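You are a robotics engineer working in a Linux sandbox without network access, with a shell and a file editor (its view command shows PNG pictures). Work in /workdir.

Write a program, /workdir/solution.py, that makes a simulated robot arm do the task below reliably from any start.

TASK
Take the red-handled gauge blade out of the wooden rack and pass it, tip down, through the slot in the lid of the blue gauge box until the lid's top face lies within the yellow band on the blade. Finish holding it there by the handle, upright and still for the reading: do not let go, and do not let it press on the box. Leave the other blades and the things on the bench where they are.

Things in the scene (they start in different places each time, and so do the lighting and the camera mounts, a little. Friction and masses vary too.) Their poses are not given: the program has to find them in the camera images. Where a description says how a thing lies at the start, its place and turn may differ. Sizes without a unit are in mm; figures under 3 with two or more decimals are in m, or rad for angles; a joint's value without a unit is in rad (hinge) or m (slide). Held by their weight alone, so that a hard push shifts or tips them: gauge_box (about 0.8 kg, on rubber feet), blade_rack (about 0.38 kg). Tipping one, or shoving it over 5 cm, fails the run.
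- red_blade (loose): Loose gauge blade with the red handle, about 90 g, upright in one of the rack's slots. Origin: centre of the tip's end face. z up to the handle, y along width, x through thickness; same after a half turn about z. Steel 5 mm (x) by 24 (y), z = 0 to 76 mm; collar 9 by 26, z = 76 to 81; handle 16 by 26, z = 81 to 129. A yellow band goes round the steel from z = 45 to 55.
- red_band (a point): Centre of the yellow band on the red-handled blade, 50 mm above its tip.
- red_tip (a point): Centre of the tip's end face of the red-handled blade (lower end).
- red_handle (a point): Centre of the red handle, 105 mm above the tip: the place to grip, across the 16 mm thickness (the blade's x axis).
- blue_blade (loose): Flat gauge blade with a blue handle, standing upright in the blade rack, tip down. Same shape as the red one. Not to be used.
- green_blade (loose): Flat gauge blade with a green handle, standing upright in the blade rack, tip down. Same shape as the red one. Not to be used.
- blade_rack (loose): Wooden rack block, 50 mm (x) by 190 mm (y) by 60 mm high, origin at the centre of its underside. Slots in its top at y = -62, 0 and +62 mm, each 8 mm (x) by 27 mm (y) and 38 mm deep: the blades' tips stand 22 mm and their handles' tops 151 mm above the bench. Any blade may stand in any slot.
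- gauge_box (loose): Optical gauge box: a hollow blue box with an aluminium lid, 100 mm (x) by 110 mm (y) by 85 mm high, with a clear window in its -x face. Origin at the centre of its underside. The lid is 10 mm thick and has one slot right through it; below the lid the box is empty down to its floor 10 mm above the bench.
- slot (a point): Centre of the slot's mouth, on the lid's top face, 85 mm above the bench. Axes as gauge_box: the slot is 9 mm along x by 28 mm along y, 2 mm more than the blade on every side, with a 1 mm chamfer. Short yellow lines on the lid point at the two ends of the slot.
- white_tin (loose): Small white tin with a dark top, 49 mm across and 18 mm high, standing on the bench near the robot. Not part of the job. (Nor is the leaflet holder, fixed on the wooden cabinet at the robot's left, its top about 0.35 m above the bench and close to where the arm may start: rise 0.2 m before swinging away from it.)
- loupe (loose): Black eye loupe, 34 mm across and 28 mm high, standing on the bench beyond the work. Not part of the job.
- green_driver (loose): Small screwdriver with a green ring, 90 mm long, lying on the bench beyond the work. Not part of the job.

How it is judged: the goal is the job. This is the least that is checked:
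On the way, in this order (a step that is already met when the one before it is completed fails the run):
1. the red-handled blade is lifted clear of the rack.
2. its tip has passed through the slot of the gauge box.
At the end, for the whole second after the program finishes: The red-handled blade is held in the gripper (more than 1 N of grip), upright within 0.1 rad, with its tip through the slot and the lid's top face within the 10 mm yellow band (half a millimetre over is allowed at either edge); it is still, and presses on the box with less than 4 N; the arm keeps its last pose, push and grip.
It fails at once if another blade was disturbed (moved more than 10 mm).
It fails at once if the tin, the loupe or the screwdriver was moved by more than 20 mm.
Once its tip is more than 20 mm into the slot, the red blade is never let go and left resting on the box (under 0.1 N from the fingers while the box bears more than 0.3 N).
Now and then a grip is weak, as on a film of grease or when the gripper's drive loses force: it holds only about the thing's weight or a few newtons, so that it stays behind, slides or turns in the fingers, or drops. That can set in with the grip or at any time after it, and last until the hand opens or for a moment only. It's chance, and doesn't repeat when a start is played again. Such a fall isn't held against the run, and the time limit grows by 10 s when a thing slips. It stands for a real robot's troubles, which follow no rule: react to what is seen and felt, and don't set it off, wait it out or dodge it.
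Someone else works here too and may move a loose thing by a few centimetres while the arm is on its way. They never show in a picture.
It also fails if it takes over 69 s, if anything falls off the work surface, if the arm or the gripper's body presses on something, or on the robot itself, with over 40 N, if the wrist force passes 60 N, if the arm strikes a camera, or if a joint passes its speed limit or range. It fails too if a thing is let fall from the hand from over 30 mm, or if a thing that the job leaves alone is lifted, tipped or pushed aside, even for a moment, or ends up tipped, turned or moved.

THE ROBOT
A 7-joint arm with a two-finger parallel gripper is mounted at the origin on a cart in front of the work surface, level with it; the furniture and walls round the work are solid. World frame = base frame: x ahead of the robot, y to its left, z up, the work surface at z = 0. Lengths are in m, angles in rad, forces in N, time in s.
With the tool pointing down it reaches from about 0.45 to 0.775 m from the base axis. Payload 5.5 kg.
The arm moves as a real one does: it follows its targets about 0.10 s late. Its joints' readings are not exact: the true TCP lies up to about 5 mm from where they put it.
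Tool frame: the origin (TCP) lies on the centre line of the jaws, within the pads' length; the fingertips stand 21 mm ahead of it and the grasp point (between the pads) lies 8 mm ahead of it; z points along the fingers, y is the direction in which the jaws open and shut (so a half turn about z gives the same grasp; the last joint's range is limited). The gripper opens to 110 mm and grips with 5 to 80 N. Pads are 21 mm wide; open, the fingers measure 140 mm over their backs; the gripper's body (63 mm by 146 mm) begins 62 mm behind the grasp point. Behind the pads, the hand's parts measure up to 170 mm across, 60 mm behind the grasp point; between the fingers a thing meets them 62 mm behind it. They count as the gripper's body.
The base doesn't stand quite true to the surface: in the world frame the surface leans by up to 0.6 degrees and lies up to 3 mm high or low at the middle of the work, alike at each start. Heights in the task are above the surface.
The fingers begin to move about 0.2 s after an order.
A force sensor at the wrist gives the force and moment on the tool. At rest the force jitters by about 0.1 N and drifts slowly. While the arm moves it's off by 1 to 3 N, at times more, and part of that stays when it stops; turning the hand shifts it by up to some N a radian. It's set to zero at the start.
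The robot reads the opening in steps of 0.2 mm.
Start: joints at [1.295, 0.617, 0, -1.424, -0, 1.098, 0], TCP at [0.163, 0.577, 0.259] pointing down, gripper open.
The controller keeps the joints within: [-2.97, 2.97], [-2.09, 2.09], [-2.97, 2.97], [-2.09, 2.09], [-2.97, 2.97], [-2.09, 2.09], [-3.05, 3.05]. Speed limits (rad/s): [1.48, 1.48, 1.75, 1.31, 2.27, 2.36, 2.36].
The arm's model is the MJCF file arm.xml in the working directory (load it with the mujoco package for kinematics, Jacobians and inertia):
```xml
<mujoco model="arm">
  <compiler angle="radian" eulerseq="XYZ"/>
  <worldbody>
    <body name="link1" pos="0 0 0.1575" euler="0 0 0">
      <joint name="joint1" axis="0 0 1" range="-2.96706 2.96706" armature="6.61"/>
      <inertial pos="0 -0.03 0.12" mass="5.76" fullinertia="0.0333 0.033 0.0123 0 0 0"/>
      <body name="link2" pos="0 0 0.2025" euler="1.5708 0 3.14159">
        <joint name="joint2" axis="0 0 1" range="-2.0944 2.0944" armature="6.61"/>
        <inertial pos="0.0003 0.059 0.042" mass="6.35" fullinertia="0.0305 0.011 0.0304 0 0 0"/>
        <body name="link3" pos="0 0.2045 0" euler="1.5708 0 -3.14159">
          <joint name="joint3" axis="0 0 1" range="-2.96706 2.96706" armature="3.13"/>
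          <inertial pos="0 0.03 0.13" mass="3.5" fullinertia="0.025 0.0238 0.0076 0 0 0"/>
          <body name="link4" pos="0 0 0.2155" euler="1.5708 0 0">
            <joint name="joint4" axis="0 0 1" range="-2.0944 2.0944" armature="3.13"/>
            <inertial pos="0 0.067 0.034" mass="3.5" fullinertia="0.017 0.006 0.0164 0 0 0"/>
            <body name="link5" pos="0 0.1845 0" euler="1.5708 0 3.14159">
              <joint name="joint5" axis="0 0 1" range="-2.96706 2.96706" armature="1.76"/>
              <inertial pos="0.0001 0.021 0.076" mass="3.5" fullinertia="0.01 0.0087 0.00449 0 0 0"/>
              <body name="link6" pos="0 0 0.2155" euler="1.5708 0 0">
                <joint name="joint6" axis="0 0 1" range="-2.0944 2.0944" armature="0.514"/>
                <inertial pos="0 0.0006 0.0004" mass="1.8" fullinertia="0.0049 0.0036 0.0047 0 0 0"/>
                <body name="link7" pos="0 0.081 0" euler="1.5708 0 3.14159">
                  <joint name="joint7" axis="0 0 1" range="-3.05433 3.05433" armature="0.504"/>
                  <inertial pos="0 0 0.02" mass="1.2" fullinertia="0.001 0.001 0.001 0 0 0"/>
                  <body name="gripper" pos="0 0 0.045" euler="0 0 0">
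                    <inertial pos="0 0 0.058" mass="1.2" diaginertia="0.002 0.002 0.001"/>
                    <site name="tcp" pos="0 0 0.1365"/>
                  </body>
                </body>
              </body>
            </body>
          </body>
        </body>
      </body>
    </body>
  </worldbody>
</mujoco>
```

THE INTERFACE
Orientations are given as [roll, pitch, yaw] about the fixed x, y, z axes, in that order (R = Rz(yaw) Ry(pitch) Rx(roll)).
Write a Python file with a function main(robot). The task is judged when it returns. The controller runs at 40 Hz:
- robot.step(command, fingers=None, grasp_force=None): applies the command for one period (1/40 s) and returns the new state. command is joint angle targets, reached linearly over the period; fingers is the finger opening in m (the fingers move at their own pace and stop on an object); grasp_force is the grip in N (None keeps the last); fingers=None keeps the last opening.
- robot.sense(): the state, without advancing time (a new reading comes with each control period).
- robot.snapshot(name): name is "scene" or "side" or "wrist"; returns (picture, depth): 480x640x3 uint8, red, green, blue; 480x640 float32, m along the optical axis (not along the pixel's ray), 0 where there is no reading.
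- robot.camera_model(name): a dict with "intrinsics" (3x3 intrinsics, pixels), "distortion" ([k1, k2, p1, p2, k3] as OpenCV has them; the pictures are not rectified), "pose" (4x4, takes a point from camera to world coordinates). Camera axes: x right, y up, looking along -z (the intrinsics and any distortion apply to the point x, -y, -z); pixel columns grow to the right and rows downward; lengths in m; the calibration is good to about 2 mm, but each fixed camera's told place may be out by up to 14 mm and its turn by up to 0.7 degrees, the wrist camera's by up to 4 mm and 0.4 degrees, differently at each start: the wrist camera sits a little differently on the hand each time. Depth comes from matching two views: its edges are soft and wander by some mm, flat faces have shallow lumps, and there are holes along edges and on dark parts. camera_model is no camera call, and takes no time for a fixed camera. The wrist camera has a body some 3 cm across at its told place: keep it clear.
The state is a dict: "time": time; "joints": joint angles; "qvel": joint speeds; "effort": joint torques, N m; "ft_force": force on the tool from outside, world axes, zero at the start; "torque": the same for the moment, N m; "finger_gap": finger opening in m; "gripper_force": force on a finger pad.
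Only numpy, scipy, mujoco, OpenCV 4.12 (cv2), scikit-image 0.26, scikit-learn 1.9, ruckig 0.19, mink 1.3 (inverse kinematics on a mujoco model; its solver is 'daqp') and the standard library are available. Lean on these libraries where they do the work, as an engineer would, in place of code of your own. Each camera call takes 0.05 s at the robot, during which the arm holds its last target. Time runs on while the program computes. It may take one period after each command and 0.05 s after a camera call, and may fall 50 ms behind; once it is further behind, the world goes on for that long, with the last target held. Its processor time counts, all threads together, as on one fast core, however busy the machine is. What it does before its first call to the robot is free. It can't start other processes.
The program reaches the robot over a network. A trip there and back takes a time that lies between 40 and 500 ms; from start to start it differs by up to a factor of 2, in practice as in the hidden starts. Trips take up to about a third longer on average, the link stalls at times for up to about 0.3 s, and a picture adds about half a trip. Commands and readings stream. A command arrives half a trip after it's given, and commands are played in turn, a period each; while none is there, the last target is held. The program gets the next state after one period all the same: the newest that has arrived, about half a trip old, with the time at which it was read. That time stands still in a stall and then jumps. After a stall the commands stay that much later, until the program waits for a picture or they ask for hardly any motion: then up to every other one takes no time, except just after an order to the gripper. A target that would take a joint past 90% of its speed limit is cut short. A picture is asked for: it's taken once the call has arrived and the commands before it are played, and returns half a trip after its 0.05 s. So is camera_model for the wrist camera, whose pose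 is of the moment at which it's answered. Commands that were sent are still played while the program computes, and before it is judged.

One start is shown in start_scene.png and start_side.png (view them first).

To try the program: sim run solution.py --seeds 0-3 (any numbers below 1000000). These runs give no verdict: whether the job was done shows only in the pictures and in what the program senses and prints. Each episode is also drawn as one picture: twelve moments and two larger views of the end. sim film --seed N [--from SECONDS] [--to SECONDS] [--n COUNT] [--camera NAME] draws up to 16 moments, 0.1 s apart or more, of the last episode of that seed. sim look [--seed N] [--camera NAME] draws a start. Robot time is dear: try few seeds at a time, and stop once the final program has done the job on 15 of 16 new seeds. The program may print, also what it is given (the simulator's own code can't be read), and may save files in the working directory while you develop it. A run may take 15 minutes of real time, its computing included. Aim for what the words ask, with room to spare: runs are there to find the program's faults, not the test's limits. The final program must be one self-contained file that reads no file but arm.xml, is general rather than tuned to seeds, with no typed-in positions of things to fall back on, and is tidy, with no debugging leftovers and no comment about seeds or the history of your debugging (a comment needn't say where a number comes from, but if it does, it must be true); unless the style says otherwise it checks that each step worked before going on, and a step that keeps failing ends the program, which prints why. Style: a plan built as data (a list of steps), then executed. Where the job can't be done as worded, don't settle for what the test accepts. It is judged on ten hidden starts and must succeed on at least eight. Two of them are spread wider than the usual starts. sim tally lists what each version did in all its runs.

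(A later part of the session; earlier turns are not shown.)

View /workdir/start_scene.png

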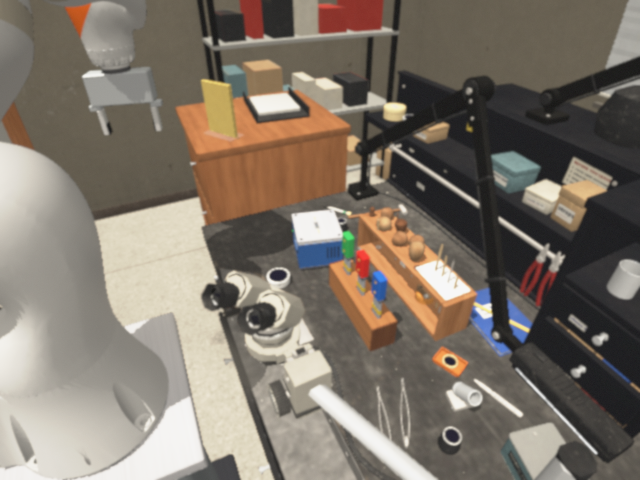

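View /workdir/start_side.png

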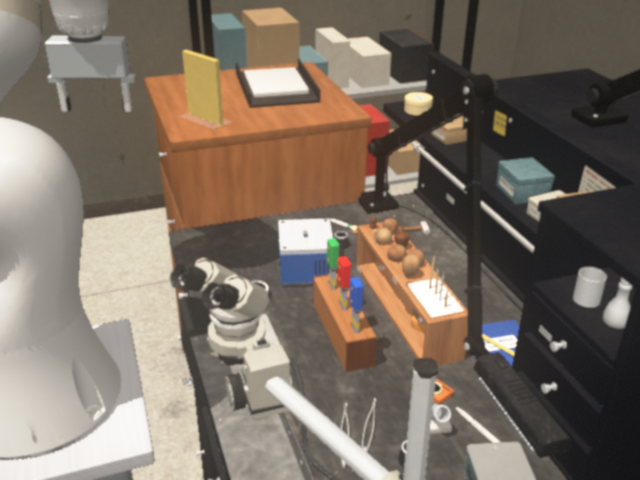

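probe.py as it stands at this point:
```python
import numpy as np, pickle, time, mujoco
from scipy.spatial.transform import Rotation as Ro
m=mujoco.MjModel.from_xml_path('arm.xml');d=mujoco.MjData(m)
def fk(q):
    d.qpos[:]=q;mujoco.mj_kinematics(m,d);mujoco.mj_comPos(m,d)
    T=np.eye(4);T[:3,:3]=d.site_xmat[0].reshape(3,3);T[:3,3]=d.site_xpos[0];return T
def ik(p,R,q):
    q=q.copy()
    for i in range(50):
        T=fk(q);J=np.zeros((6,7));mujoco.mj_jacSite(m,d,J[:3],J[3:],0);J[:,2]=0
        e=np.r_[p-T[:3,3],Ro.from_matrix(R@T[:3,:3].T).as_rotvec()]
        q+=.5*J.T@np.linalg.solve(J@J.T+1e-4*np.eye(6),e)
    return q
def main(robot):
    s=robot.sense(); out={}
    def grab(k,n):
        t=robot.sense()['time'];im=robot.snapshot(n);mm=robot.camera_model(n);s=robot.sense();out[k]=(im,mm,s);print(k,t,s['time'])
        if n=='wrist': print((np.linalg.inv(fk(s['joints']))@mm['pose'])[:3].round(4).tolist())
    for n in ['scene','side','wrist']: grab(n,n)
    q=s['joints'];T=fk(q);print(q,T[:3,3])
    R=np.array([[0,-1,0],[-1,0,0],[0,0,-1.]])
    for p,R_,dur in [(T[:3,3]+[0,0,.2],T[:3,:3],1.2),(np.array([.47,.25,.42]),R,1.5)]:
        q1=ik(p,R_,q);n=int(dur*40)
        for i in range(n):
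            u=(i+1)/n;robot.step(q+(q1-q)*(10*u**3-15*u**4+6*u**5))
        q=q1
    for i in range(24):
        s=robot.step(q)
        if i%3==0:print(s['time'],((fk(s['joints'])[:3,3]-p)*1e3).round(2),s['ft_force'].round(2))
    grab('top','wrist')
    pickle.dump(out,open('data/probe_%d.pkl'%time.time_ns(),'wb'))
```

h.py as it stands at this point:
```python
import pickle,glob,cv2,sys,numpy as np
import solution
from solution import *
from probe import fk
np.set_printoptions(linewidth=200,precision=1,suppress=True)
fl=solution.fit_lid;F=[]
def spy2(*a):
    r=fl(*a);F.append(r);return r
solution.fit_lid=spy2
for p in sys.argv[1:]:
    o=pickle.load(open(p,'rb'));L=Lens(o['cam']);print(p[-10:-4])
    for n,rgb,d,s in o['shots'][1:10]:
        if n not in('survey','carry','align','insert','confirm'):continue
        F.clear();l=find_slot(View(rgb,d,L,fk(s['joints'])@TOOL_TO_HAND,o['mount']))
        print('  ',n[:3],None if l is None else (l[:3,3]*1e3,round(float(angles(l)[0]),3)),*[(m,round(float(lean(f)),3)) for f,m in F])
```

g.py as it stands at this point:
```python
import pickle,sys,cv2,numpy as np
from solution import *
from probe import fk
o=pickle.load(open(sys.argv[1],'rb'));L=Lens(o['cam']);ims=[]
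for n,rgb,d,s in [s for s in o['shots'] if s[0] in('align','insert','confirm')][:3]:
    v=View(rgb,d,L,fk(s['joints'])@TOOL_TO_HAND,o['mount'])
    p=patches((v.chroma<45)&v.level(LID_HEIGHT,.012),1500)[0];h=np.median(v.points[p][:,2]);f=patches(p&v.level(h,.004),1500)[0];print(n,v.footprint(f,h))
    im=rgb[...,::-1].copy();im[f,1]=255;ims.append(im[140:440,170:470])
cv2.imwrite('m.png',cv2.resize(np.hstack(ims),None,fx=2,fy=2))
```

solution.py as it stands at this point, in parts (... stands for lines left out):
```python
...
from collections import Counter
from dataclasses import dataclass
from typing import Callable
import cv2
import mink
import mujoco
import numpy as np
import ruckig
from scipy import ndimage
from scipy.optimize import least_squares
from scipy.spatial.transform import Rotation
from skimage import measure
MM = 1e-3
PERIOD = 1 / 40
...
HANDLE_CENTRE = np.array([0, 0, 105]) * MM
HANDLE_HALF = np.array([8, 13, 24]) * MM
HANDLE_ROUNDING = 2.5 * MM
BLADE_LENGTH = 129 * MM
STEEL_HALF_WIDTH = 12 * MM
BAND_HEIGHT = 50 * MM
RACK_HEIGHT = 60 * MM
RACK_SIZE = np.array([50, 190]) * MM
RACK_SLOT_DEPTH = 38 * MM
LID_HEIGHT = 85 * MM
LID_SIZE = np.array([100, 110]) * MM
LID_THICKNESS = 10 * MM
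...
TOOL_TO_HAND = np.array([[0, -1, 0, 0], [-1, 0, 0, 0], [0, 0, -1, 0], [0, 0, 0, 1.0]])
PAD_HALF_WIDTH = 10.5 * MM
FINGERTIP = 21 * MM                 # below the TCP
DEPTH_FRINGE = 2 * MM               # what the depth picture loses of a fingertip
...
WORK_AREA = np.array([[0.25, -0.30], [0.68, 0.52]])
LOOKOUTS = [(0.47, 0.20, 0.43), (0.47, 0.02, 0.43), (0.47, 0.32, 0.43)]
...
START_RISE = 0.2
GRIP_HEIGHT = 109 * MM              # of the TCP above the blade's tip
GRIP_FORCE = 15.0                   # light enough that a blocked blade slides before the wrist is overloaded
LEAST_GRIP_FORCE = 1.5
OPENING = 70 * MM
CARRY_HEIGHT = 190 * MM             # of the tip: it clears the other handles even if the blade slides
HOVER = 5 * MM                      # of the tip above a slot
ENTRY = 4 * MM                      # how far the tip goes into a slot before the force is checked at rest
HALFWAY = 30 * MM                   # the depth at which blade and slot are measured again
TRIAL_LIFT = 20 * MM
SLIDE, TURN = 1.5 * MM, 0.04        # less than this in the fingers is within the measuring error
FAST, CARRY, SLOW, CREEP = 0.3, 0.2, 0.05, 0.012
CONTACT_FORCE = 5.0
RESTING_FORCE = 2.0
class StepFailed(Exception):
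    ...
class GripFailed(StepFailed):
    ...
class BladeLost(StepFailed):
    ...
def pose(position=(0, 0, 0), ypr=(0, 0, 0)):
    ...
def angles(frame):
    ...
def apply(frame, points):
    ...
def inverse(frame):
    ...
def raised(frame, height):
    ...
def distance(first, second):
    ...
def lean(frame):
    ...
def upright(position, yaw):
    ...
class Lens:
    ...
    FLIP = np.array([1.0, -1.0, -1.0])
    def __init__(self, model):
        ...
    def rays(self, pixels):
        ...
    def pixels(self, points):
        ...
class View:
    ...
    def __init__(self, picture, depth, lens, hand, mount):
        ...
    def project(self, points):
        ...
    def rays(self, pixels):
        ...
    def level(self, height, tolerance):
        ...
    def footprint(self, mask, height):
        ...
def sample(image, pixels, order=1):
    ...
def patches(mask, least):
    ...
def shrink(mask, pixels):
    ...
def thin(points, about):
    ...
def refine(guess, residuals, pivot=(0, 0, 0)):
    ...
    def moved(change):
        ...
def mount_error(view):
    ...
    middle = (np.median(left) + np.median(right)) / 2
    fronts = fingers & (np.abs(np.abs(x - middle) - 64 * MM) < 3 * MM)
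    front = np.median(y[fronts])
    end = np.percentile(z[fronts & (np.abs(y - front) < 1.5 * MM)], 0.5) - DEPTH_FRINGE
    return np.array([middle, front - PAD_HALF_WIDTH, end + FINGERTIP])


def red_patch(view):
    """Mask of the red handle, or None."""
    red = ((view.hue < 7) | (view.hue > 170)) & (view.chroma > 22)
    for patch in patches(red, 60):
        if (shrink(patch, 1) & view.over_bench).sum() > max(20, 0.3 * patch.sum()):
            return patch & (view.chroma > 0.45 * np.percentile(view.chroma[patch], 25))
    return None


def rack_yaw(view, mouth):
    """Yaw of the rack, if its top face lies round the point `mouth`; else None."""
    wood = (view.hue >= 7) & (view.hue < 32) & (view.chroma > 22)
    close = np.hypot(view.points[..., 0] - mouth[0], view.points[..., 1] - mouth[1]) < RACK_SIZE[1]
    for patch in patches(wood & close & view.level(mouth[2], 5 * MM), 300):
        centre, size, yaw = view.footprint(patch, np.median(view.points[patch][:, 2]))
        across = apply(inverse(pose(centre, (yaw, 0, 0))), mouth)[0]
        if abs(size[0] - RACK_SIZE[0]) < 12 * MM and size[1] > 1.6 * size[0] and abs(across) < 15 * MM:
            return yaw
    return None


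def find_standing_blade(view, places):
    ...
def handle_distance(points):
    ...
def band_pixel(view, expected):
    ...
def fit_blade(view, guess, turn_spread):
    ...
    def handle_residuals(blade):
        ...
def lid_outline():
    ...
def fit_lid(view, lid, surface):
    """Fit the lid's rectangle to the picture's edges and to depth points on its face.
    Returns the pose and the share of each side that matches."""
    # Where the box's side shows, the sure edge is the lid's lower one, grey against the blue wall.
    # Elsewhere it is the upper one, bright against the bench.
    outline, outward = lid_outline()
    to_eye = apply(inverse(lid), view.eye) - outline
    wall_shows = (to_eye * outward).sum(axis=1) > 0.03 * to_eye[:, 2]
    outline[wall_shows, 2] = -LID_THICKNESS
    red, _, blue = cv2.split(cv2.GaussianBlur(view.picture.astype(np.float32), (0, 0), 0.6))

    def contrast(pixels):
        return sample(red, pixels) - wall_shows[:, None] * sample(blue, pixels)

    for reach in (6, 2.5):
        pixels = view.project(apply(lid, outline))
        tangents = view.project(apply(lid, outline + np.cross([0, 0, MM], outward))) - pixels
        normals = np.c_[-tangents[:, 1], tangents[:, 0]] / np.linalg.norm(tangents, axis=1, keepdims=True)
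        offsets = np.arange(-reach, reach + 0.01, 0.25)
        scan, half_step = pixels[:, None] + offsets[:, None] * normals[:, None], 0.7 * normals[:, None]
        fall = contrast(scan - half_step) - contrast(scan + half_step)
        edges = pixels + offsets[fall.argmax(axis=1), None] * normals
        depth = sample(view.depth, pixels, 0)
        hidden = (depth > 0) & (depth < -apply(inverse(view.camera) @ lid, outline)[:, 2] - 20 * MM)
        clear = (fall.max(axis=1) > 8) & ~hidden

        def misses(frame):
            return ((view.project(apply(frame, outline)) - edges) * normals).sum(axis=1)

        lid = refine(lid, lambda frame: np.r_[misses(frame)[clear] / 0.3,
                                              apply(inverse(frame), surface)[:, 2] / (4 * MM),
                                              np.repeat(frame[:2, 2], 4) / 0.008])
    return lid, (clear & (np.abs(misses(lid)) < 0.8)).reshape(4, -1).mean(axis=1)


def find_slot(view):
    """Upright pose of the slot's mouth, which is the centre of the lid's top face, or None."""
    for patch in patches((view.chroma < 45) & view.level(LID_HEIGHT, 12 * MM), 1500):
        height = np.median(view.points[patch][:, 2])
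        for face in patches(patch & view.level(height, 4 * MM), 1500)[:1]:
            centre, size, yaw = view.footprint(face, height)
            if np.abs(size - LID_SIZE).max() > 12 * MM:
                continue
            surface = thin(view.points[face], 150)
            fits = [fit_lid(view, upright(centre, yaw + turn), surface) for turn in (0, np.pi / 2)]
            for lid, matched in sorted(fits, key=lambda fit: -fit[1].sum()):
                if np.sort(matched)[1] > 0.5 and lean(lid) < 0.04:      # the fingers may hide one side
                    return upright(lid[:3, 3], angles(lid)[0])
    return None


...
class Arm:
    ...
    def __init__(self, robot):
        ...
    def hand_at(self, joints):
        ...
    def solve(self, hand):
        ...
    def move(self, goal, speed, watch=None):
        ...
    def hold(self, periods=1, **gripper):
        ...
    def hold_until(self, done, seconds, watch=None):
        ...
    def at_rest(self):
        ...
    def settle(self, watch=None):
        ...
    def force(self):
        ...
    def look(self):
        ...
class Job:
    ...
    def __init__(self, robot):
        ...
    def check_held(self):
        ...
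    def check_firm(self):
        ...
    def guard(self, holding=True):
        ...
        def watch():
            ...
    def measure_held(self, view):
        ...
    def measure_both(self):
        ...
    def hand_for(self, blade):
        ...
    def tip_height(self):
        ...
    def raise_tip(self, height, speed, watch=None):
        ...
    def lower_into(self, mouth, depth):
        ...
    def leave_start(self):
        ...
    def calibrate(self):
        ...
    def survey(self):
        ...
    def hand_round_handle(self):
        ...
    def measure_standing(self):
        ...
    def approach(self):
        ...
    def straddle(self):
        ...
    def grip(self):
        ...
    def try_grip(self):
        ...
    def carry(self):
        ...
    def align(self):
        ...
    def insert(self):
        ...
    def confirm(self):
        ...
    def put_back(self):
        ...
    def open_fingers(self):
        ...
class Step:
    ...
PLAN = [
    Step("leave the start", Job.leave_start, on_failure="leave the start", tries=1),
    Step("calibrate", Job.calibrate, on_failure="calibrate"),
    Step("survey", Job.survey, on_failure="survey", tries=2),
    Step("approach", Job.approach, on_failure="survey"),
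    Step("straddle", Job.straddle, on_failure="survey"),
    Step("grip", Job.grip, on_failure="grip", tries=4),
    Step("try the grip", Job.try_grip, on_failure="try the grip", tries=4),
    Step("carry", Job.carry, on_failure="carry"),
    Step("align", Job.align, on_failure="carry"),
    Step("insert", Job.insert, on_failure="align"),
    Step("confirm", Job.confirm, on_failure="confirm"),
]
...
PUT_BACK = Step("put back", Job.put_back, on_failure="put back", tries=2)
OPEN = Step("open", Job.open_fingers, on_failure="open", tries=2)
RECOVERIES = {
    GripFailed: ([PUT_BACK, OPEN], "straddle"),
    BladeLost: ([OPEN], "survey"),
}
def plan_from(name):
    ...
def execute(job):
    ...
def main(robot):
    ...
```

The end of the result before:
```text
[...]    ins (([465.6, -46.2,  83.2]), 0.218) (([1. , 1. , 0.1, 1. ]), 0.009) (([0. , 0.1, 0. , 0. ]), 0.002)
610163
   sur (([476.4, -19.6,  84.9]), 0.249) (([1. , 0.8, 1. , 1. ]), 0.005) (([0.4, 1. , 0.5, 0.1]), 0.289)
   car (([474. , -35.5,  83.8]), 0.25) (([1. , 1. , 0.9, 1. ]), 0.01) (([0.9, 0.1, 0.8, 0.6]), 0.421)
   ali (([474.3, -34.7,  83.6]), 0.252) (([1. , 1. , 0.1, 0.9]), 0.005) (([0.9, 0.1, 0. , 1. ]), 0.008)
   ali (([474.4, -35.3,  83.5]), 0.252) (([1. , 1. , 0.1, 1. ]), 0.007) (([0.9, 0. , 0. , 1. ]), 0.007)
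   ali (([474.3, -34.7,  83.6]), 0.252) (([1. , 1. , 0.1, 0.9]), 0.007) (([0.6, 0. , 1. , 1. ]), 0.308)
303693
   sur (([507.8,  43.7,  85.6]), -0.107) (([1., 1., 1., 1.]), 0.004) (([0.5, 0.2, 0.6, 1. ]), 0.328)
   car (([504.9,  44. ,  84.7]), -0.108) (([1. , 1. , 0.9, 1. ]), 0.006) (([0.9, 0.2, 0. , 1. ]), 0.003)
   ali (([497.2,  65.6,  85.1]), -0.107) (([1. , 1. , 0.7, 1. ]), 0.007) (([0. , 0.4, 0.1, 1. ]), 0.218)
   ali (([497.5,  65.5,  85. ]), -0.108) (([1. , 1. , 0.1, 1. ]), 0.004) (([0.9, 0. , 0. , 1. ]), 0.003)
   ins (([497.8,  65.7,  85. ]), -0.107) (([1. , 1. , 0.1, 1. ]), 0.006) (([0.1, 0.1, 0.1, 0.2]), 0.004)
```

```bash
cd /workdir; python - <<'E'
s=open('solution.py').read()
def rep(a,b):
    global s
    assert s.count(a)==1,a
    s=s.replace(a,b)
rep("# Elsewhere it is the upper one, bright against the bench.","# Elsewhere it is the upper one, against whatever lies behind.")
rep('''        edges = pixels + offsets[''','''        fall[~wall_shows] = np.abs(fall[~wall_shows])
        edges = pixels + offsets[''')
rep('''                if np.sort(matched)[1] > 0.5 and lean(lid) < 0.04:      # the fingers may hide one side
''','''                misfit = np.median(np.abs(apply(inverse(lid), surface)[:, 2]))
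                three_sides = np.sort(matched)[1] > 0.35        # the fingers may hide the fourth
                if three_sides and misfit < 3 * MM and lean(lid) < 0.04:
''')
open('solution.py','w').write(s)
E
cat > h.py <<'E'
import pickle,glob,cv2,sys,numpy as np
import solution
from solution import *
from probe import fk
np.set_printoptions(linewidth=200,precision=2,suppress=True)
fl=solution.fit_lid;F=[]
def spy2(v,g,surf):
    r=fl(v,g,surf);F.append((np.sort(r[1])[1],np.median(abs(apply(inverse(r[0]),surf)[:,2]))*1e3,lean(r[0]),r[1].sum(),angles(r[0])[0]));return r
solution.fit_lid=spy2;G=[];B=[]
for p in sys.argv[1:]:
    o=pickle.load(open(p,'rb'));L=Lens(o['cam'])
    for n,rgb,d,s in o['shots'][1:]:
        if n not in('survey','carry','align','insert','confirm'):continue
        F.clear();l=find_slot(View(rgb,d,L,fk(s['joints'])@TOOL_TO_HAND,o['mount']))
        if l is None or abs(angles(l)[0])>.5: print(p,n,'BAD',np.array(F))
        for f in F:(G if abs(f[4])<.5 else B).append(f)
G=np.array(G);B=np.array(B);print(len(G),np.percentile(G,[0,5,50,100],axis=0));print(B[(B[:,0]>.2)&(B[:,2]<.06)])
E
python h.py data/run_*
```

```text
119 [[ 0.77  0.32  0.    2.83 -0.31]
 [ 0.87  0.39  0.    2.97 -0.28]
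 [ 1.    0.6   0.01  3.13 -0.11]
 [ 1.    1.49  0.01  4.    0.25]]
[]
```

```bash
cd /workdir; for s in 201 206 211; do sim run solution.py --seeds $s | grep -v -e drawn -e printed:; done; sim run solution.py --seeds 300-315 | grep -v "printed:"
```

```text
seed 201: ran (20.81 s, 0.47 s of it while the program computed)
  peaks (forces smoothed over 0.04 s; joint_speed as a share of its limit): {'wrist_N': 2.68, 'joint_speed': 0.42}
    Holding: band centre +0.0 mm from the lid, 0.1 mm off the slot's centre, lean 0.001 rad, contact 0.1 N, grip 15.0 N.
1 run
seed 206: ran (22.37 s, 0.69 s of it while the program computed)
  peaks (forces smoothed over 0.04 s; joint_speed as a share of its limit): {'wrist_N': 2.67, 'joint_speed': 0.42}; upsets: ['gauge_box was moved 22 mm at 15.9 s']
    Holding: band centre +0.2 mm from the lid, 0.1 mm off the slot's centre, lean 0.001 rad, contact 0.2 N, grip 15.0 N.
1 run
seed 211: ran (22.26 s, 0.62 s of it while the program computed)
  peaks (forces smoothed over 0.04 s; joint_speed as a share of its limit): {'wrist_N': 5.77, 'joint_speed': 0.42}; upsets: ['gauge_box was moved 22 mm at 15.5 s']
    Holding: band centre +0.0 mm from the lid, 0.2 mm off the slot's centre, lean 0.000 rad, contact 0.3 N, grip 15.0 N.
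1 run
seed 300: ran (20.45 s, 0.68 s of it while the program computed)
  peaks (forces smoothed over 0.04 s; joint_speed as a share of its limit): {'wrist_N': 3.81, 'joint_speed': 0.42}; upsets: ['gauge_box was moved 15 mm at 7.6 s']
    Holding: band centre +0.1 mm from the lid, 0.1 mm off the slot's centre, lean 0.001 rad, contact 0.2 N, grip 15.0 N.
seed 301: ran (18.77 s, 0.49 s of it while the program computed)
  peaks (forces smoothed over 0.04 s; joint_speed as a share of its limit): {'wrist_N': 2.23, 'joint_speed': 0.42}
    6.7 s, approach: the red blade cannot be made out from close by.
    12.0 s, approach: the red blade cannot be made out from close by.
    17.4 s, approach: the red blade cannot be made out from close by.
    Giving up: 'approach' keeps failing.
seed 302: ran (26.05 s, 0.95 s of it while the program computed)
  peaks (forces smoothed over 0.04 s; joint_speed as a share of its limit): {'wrist_N': 4.85, 'joint_speed': 0.44}; upsets: ['gauge_box was moved 35 mm at 18.5 s']
    10.7 s, try the grip: the blade slides in the fingers.
    Holding: band centre +0.1 mm from the lid, 0.2 mm off the slot's centre, lean 0.001 rad, contact 0.2 N, grip 15.0 N.
seed 303: ran (22.27 s, 0.72 s of it while the program computed)
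  peaks (forces smoothed over 0.04 s; joint_speed as a share of its limit): {'wrist_N': 5.31, 'joint_speed': 0.42}
    Holding: band centre -0.2 mm from the lid, 0.4 mm off the slot's centre, lean 0.001 rad, contact 0.2 N, grip 15.0 N.
seed 304: ran (20.65 s, 0.68 s of it while the program computed)
  peaks (forces smoothed over 0.04 s; joint_speed as a share of its limit): {'wrist_N': 2.41, 'joint_speed': 0.42}
    Holding: band centre -0.4 mm from the lid, 0.2 mm off the slot's centre, lean 0.003 rad, contact 0.3 N, grip 15.0 N.
seed 305: ran (20.92 s, 0.63 s of it while the program computed)
  peaks (forces smoothed over 0.04 s; joint_speed as a share of its limit): {'wrist_N': 2.41, 'joint_speed': 0.42}; upsets: ['gauge_box was moved 32 mm at 5.4 s']
    Holding: band centre +0.2 mm from the lid, 0.1 mm off the slot's centre, lean 0.002 rad, contact 0.2 N, grip 15.0 N.
seed 306: ran (20.74 s, 0.57 s of it while the program computed)
  peaks (forces smoothed over 0.04 s; joint_speed as a share of its limit): {'wrist_N': 4.74, 'joint_speed': 0.42}; upsets: ['gauge_box was moved 31 mm at 5.5 s']
    Holding: band centre +0.3 mm from the lid, 0.1 mm off the slot's centre, lean 0.001 rad, contact 0.3 N, grip 15.0 N.
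seed 307: ran (21.0 s, 0.67 s of it while the program computed)
  peaks (forces smoothed over 0.04 s; joint_speed as a share of its limit): {'wrist_N': 3.12, 'joint_speed': 0.42}
    Holding: band centre +0.0 mm from the lid, 0.1 mm off the slot's centre, lean 0.000 rad, contact 0.4 N, grip 15.0 N.
seed 308: ran (20.92 s, 0.65 s of it while the program computed)
  peaks (forces smoothed over 0.04 s; joint_speed as a share of its limit): {'wrist_N': 4.65, 'joint_speed': 0.42}; upsets: ['gauge_box was moved 21 mm at 6.3 s']
    Holding: band centre +0.1 mm from the lid, 0.3 mm off the slot's centre, lean 0.002 rad, contact 0.3 N, grip 15.0 N.
seed 309: ran (21.41 s, 0.65 s of it while the program computed)
  peaks (forces smoothed over 0.04 s; joint_speed as a share of its limit): {'wrist_N': 2.75, 'joint_speed': 0.42}
    Holding: band centre -0.0 mm from the lid, 0.5 mm off the slot's centre, lean 0.002 rad, contact 0.3 N, grip 15.0 N.
seed 310: ran (20.79 s, 0.59 s of it while the program computed)
  peaks (forces smoothed over 0.04 s; joint_speed as a share of its limit): {'wrist_N': 2.52, 'joint_speed': 0.42}
    Holding: band centre -0.0 mm from the lid, 0.2 mm off the slot's centre, lean 0.003 rad, contact 0.3 N, grip 15.0 N.
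seed 311: ran (20.92 s, 0.44 s of it while the program computed)
  peaks (forces smoothed over 0.04 s; joint_speed as a share of its limit): {'wrist_N': 2.91, 'joint_speed': 0.42}
    Holding: band centre -0.1 mm from the lid, 0.2 mm off the slot's centre, lean 0.000 rad, contact 0.2 N, grip 15.0 N.
seed 312: ran (25.06 s, 0.88 s of it while the program computed)
  peaks (forces smoothed over 0.04 s; joint_speed as a share of its limit): {'wrist_N': 2.7, 'joint_speed': 0.42}; upsets: ['gauge_box was moved 31 mm at 18.3 s']
    10.0 s, grip: the grip is weak (5.4 N).
    Holding: band centre +0.0 mm from the lid, 0.2 mm off the slot's centre, lean 0.000 rad, contact 0.2 N, grip 15.0 N.
seed 313: ran (21.86 s, 0.66 s of it while the program computed)
  peaks (forces smoothed over 0.04 s; joint_speed as a share of its limit): {'wrist_N': 2.48, 'joint_speed': 0.42}; upsets: ['gauge_box was moved 16 mm at 14.0 s']
    Holding: band centre +0.1 mm from the lid, 0.2 mm off the slot's centre, lean 0.002 rad, contact 0.2 N, grip 15.0 N.
seed 314: ran (26.16 s, 0.92 s of it while the program computed)
  peaks (forces smoothed over 0.04 s; joint_speed as a share of its limit): {'wrist_N': 2.4, 'joint_speed': 0.43}; upsets: ['gauge_box was moved 18 mm at 19.2 s']
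    10.8 s, try the grip: the blade slides in the fingers.
    Holding: band centre -0.1 mm from the lid, 0.3 mm off the slot's centre, lean 0.001 rad, contact 0.4 N, grip 15.0 N.
seed 315: ran (20.61 s, 0.67 s of it while the program computed)
  peaks (forces smoothed over 0.04 s; joint_speed as a share of its limit): {'wrist_N': 5.64, 'joint_speed': 0.42}
    Holding: band centre +0.0 mm from the lid, 0.2 mm off the slot's centre, lean 0.000 rad, contact 0.3 N, grip 15.0 N.
seed 300 drawn, picture: /workdir/pics/film_70_300.png
seed 301 drawn, picture: /workdir/pics/film_70_301.png
seed 302 drawn, picture: /workdir/pics/film_70_302.png
seed 303 drawn, picture: /workdir/pics/film_70_303.png
seed 304 drawn, picture: /workdir/pics/film_70_304.png
seed 305 drawn, picture: /workdir/pics/film_70_305.png
seed 306 drawn, picture: /workdir/pics/film_70_306.png
seed 307 drawn, picture: /workdir/pics/film_70_307.png
seed 308 drawn, picture: /workdir/pics/film_70_308.png
seed 309 drawn, picture: /workdir/pics/film_70_309.png
seed 310 drawn, picture: /workdir/pics/film_70_310.png
seed 311 drawn, picture: /workdir/pics/film_70_311.png
seed 312 drawn, picture: /workdir/pics/film_70_312.png
seed 313 drawn, picture: /workdir/pics/film_70_313.png
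seed 314 drawn, picture: /workdir/pics/film_70_314.png
seed 315 drawn, picture: /workdir/pics/film_70_315.png
16 run
```

```bash
cd /workdir; sim run dev.py --seeds 301 | tail -4; cat > g.py <<'E'
import pickle,sys,cv2,numpy as np
from solution import *
from probe import fk
np.set_printoptions(linewidth=200,precision=3,suppress=True)
o=pickle.load(open(sys.argv[1],'rb'));L=Lens(o['cam']);ims=[]
for n,rgb,d,s in [s for s in o['shots'] if s[0] in('survey','approach')][:3]:
    v=View(rgb,d,L,fk(s['joints'])@TOOL_TO_HAND,o['mount']);p=red_patch(v);g=find_standing_blade(v,[])
    print(n,None if p is None else (p.sum(),np.percentile(v.points[p&v.valid],[10,50,90],axis=0)),g if g is None else g[:3,3],None if g is None else fit_blade(v,g,(.05,.02,.01)))
    im=rgb[...,::-1].copy()
    red=((v.hue < 7) | (v.hue > 170)) & (v.chroma > 22);im[red]=(255,0,255)
    if p is not None: im[p]=(0,255,255)
    ims.append(np.vstack([rgb[...,::-1],im]))
cv2.imwrite('m.png',np.hstack(ims))
E
python g.py $(ls data/run_* | tail -1)
```

View /workdir/m.png

```text
    Giving up: 'approach' keeps failing.
    leave the start 0.0 | calibrate 1.2 | survey 3.8 | approach 4.2 | survey 6.8 | approach 9.5 | survey 12.1 | approach 14.8 data/run_1799225170270436061.pkl
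seed 301 drawn, picture: /workdir/pics/film_71_301.png
1 run
survey (np.int64(453), array([[0.496, 0.006, 0.111],
       [0.502, 0.024, 0.141],
       [0.509, 0.027, 0.15 ]])) [0.502 0.016 0.021] (array([[ 1.   , -0.019,  0.012,  0.502],
       [ 0.02 ,  1.   , -0.008,  0.014],
       [-0.012,  0.008,  1.   ,  0.021],
       [ 0.   ,  0.   ,  0.   ,  1.   ]]), False)
approach (np.int64(4662), array([[ 0.497, -0.095, -0.003],
       [ 0.508,  0.007,  0.113],
       [ 0.54 ,  0.028,  0.15 ]])) [0.502 0.017 0.02 ] (None, False)
survey (np.int64(449), array([[0.496, 0.005, 0.108],
       [0.502, 0.023, 0.141],
       [0.509, 0.027, 0.151]])) [0.502 0.016 0.021] (array([[ 1.   , -0.022,  0.007,  0.503],
       [ 0.022,  1.   , -0.011,  0.015],
       [-0.007,  0.012,  1.   ,  0.021],
       [ 0.   ,  0.   ,  0.   ,  1.   ]]), False)
```

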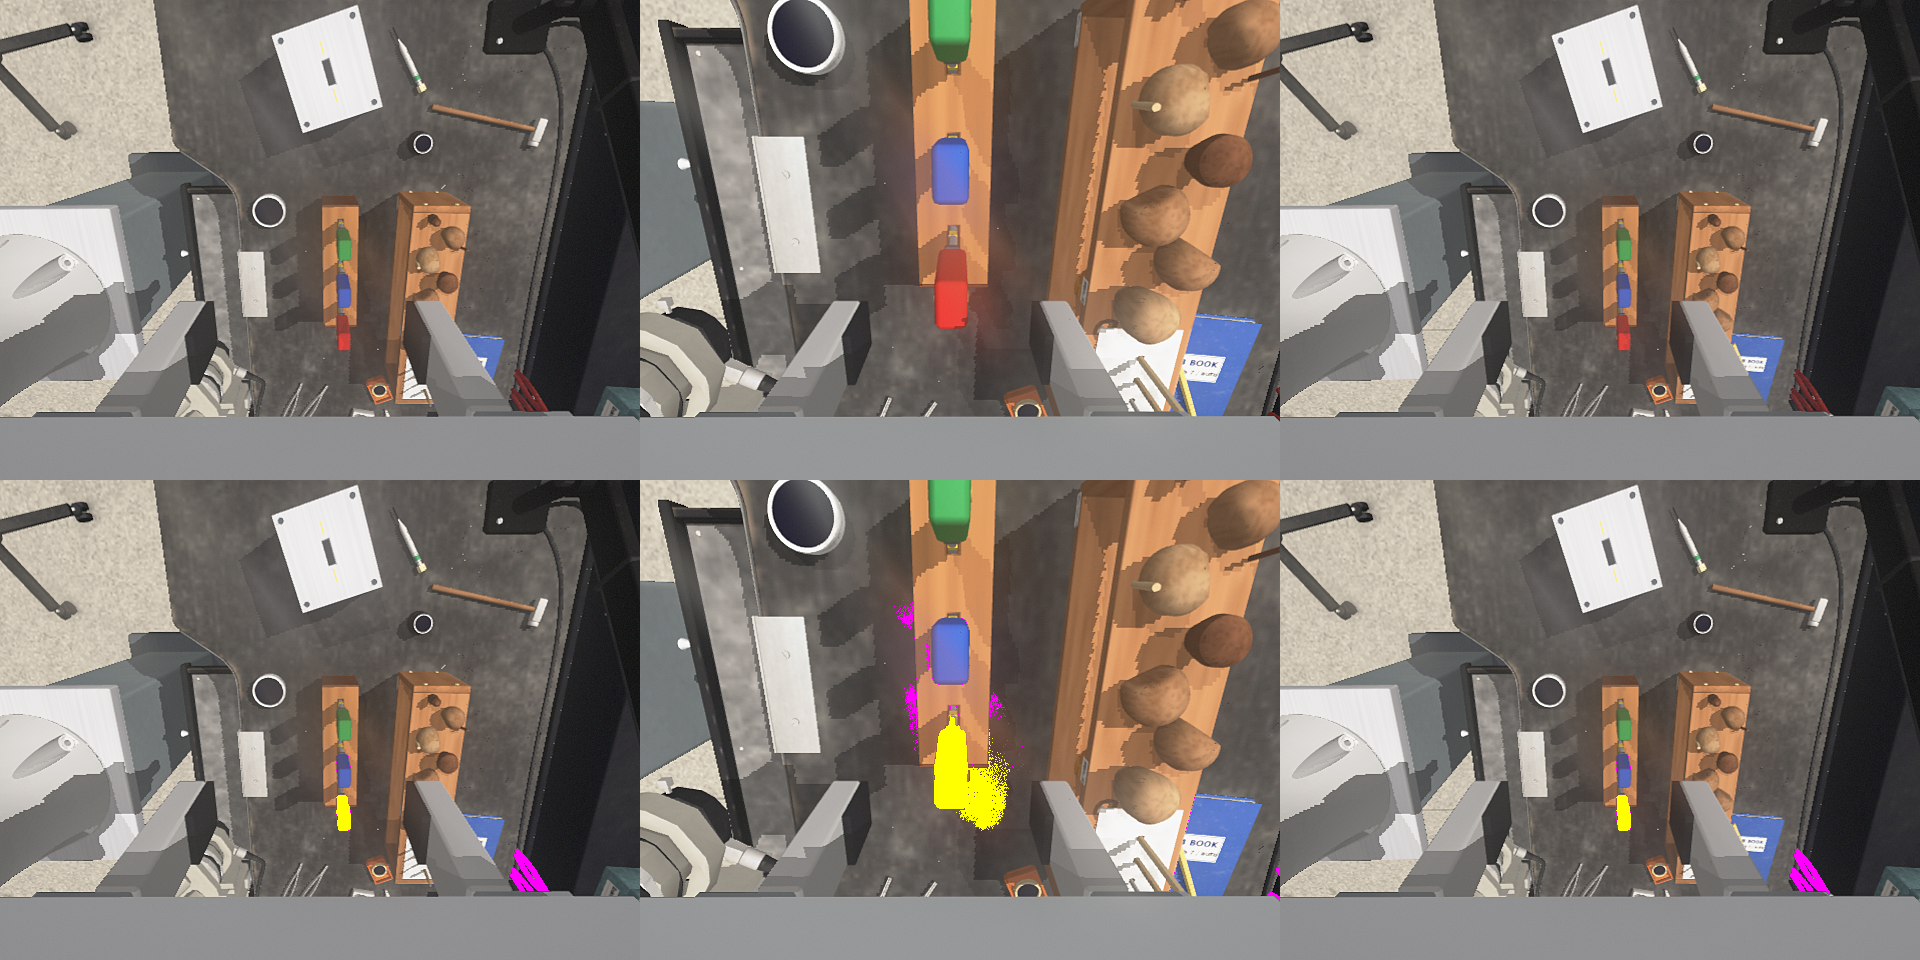

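```bash
cd /workdir; python - <<'E'
s=open('solution.py').read()
a=s.index('def red_patch');b=s.index('def rack_yaw')
s=s[:a]+'''def red_patch(view):
    """Mask of the red handle of an upright blade, without the glow that it may cast round itself; or None."""
    red = ((view.hue < 7) | (view.hue > 170)) & (view.chroma > 22)
    high = view.over_bench & (view.points[..., 2] > RACK_HEIGHT + 20 * MM)
    for body in patches(red & high, 60)[:1]:
        strong = red & (view.chroma > 0.5 * np.percentile(view.chroma[body], 25))
        around = cv2.dilate((body & strong).astype(np.uint8), np.ones((9, 9), np.uint8)) > 0
        for patch in patches(strong & around, 60)[:1]:
            if (shrink(patch, 1) & view.over_bench).sum() > 20:
                return patch
    return None


'''+s[b:]
open('solution.py','w').write(s)
E
python g.py $(ls data/run_* | tail -1); cp m.png m2.png; python e.py data/run_*
```

View /workdir/m2.png

```text
survey (np.int64(448), array([[0.496, 0.007, 0.111],
       [0.502, 0.024, 0.141],
       [0.509, 0.027, 0.15 ]])) [0.502 0.016 0.021] (array([[ 1.   , -0.023,  0.009,  0.502],
       [ 0.023,  1.   , -0.009,  0.014],
       [-0.009,  0.009,  1.   ,  0.021],
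       [ 0.   ,  0.   ,  0.   ,  1.   ]]), False)
approach (np.int64(2484), array([[0.496, 0.007, 0.117],
       [0.502, 0.023, 0.148],
       [0.508, 0.028, 0.15 ]])) [0.502 0.017 0.02 ] (array([[ 1.   , -0.016,  0.013,  0.501],
       [ 0.016,  1.   ,  0.002,  0.014],
       [-0.013, -0.002,  1.   ,  0.02 ],
       [ 0.   ,  0.   ,  0.   ,  1.   ]]), True)
survey (np.int64(439), array([[0.496, 0.005, 0.108],
       [0.502, 0.023, 0.142],
       [0.509, 0.027, 0.151]])) [0.502 0.016 0.021] (array([[ 1.   , -0.026,  0.004,  0.503],
       [ 0.026,  1.   ,  0.003,  0.013],
       [-0.005, -0.003,  1.   ,  0.021],
       [ 0.   ,  0.   ,  0.   ,  1.   ]]), False)
573456 su+L ap+1 st+1 gr(-0.2 0.4) tr(-0.1 0.4) ca(-0.1 0.4) al(-0.0 0.4) co(-0.2 -0.2)
507034 su+L ap+1 st+1 gr(-0.1 1.1) tr(-0.1 1.1) ca(-0.1 0.9) al(-0.4 1.3) co(-0.1 0.8)
024147 su+L ap+1 st+1 gr(-0.3 0.5) tr(-0.3 0.5) ca(-0.6 0.6) al(-0.6 0.4) co(-0.3 0.1)
708641 su+L su-L ap+1 st+1 gr(0.2 -0.2) tr(0.2 -0.1) ca(0.1 -0.1) al(0.3 -0.2) al(0.4 -0.1) co(0.2 -0.8)
236511 su+L ap+1 st+1 gr(-0.3 0.2) tr(-0.3 0.3) ca(-0.0 0.2) al(-0.0 0.3) in(-0.0 0.3) pu(0.0 0.3) pu(0.0 0.3) st+1
151801 su+L ap+1 st+1 gr(-0.1 0.4) tr(0.1 0.3) ca(0.3 0.3) al(0.1 0.2) in(-0.0 0.3) co(-0.0 0.4)
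372953 su+L ap+1 st+1 gr(-0.1 0.1) tr(-0.0 0.1) ca(-0.0 0.0) al(0.1 -0.0) in(-0.3 0.2) co!(0.1 -0.9) co(-0.3 0.0)
627067 su+L ap+1 st+1 gr(0.1 0.3) tr(0.1 0.3) ca(0.0 0.2) al(0.0 0.2) in!(-2.7 -0.9) su-L ap- st-
944980 su+L ap+1 st+1 gr(-0.0 -0.0) tr(0.0 -0.3) ca(-0.1 -0.2) al(0.1 -0.4) in(-0.0 -0.2) co(-0.0 -0.9)
849001 su+L ap+1 st+1 gr(0.2 0.5) tr(0.2 0.6) ca(0.3 0.6) al(0.3 0.2) in(0.4 0.3) co(0.2 0.2)
497334 su+L su-L ap+1 st+1 gr(0.2 0.5) tr(0.2 0.4) ca(-0.0 0.3) al(-0.0 0.2) al(0.1 0.4) in(0.3 0.5) co(0.3 -0.2)
884205 su+L ap+1 st+1 gr(0.4 0.5) tr(0.3 0.4) ca(0.4 0.5) al(0.2 0.3) in(0.2 0.3) co(0.1 -0.5)
606327 su+L ap+1 st+1 gr(-0.1 0.4) tr(-0.1 0.5) ca(-0.2 0.4) al(-0.2 0.5) al(-0.0 0.4) in(-0.2 0.5) co(-0.2 0.6)
676560 su+L ap+1 st+1 gr!(0.2 -0.7) tr(-0.3 0.4) st+1 gr!(0.2 0.1) tr(-0.4 0.5) st+0 gr(-0.1 0.3) tr(-0.4 0.4)
286475 su+L ap+1 st+1 gr(-0.2 0.6) tr(-0.2 0.6) ca(-0.2 1.2) al(-0.1 1.0) in(-0.2 1.1) co(-0.2 1.2)
664169 su+L ap+1 st+1 gr(-0.0 0.6) tr(0.1 0.7) ca(-0.1 0.1) al(-0.1 0.4) al(-0.0 0.2) in(-0.0 0.1) co(-0.2 -0.4)
432045 su+L ap+1 st+1 gr(0.3 0.8) tr(0.3 0.7) ca(0.2 0.5) al(0.2 0.4) in(0.1 0.5) co(0.0 0.4)
158931 su+L ap+1 st+1 gr(0.1 0.5) tr(0.1 0.6) ca(-0.2 0.4) al(0.0 0.5) in(0.1 0.5) co(0.1 -0.6)
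657372 su+L su-L ap+1 st+1 gr(-0.3 1.0) tr(-0.3 1.0) ca(-0.1 1.0) al(-0.4 1.0) in(-0.1 1.0) co(-0.3 0.0)
610163 su+L ap+1 st+1 gr(-0.1 -0.2) tr(0.1 -0.4) ca(0.1 -0.2) al(-0.5 0.3) al(0.2 0.6) al(-0.2 0.0) al!(0.0 -1.2) al!(-0.0 -1.6)
303693 su+L ap+1 st+1 gr(-0.1 0.9) tr(-0.1 0.9) ca(0.1 0.9) al(-0.0 0.9) al(-0.2 0.8) in(-0.1 1.0) al(-0.2 0.9) in(-0.1 0.8)
436061 su+L ap+1 su+L ap+1 su+L ap+1
```

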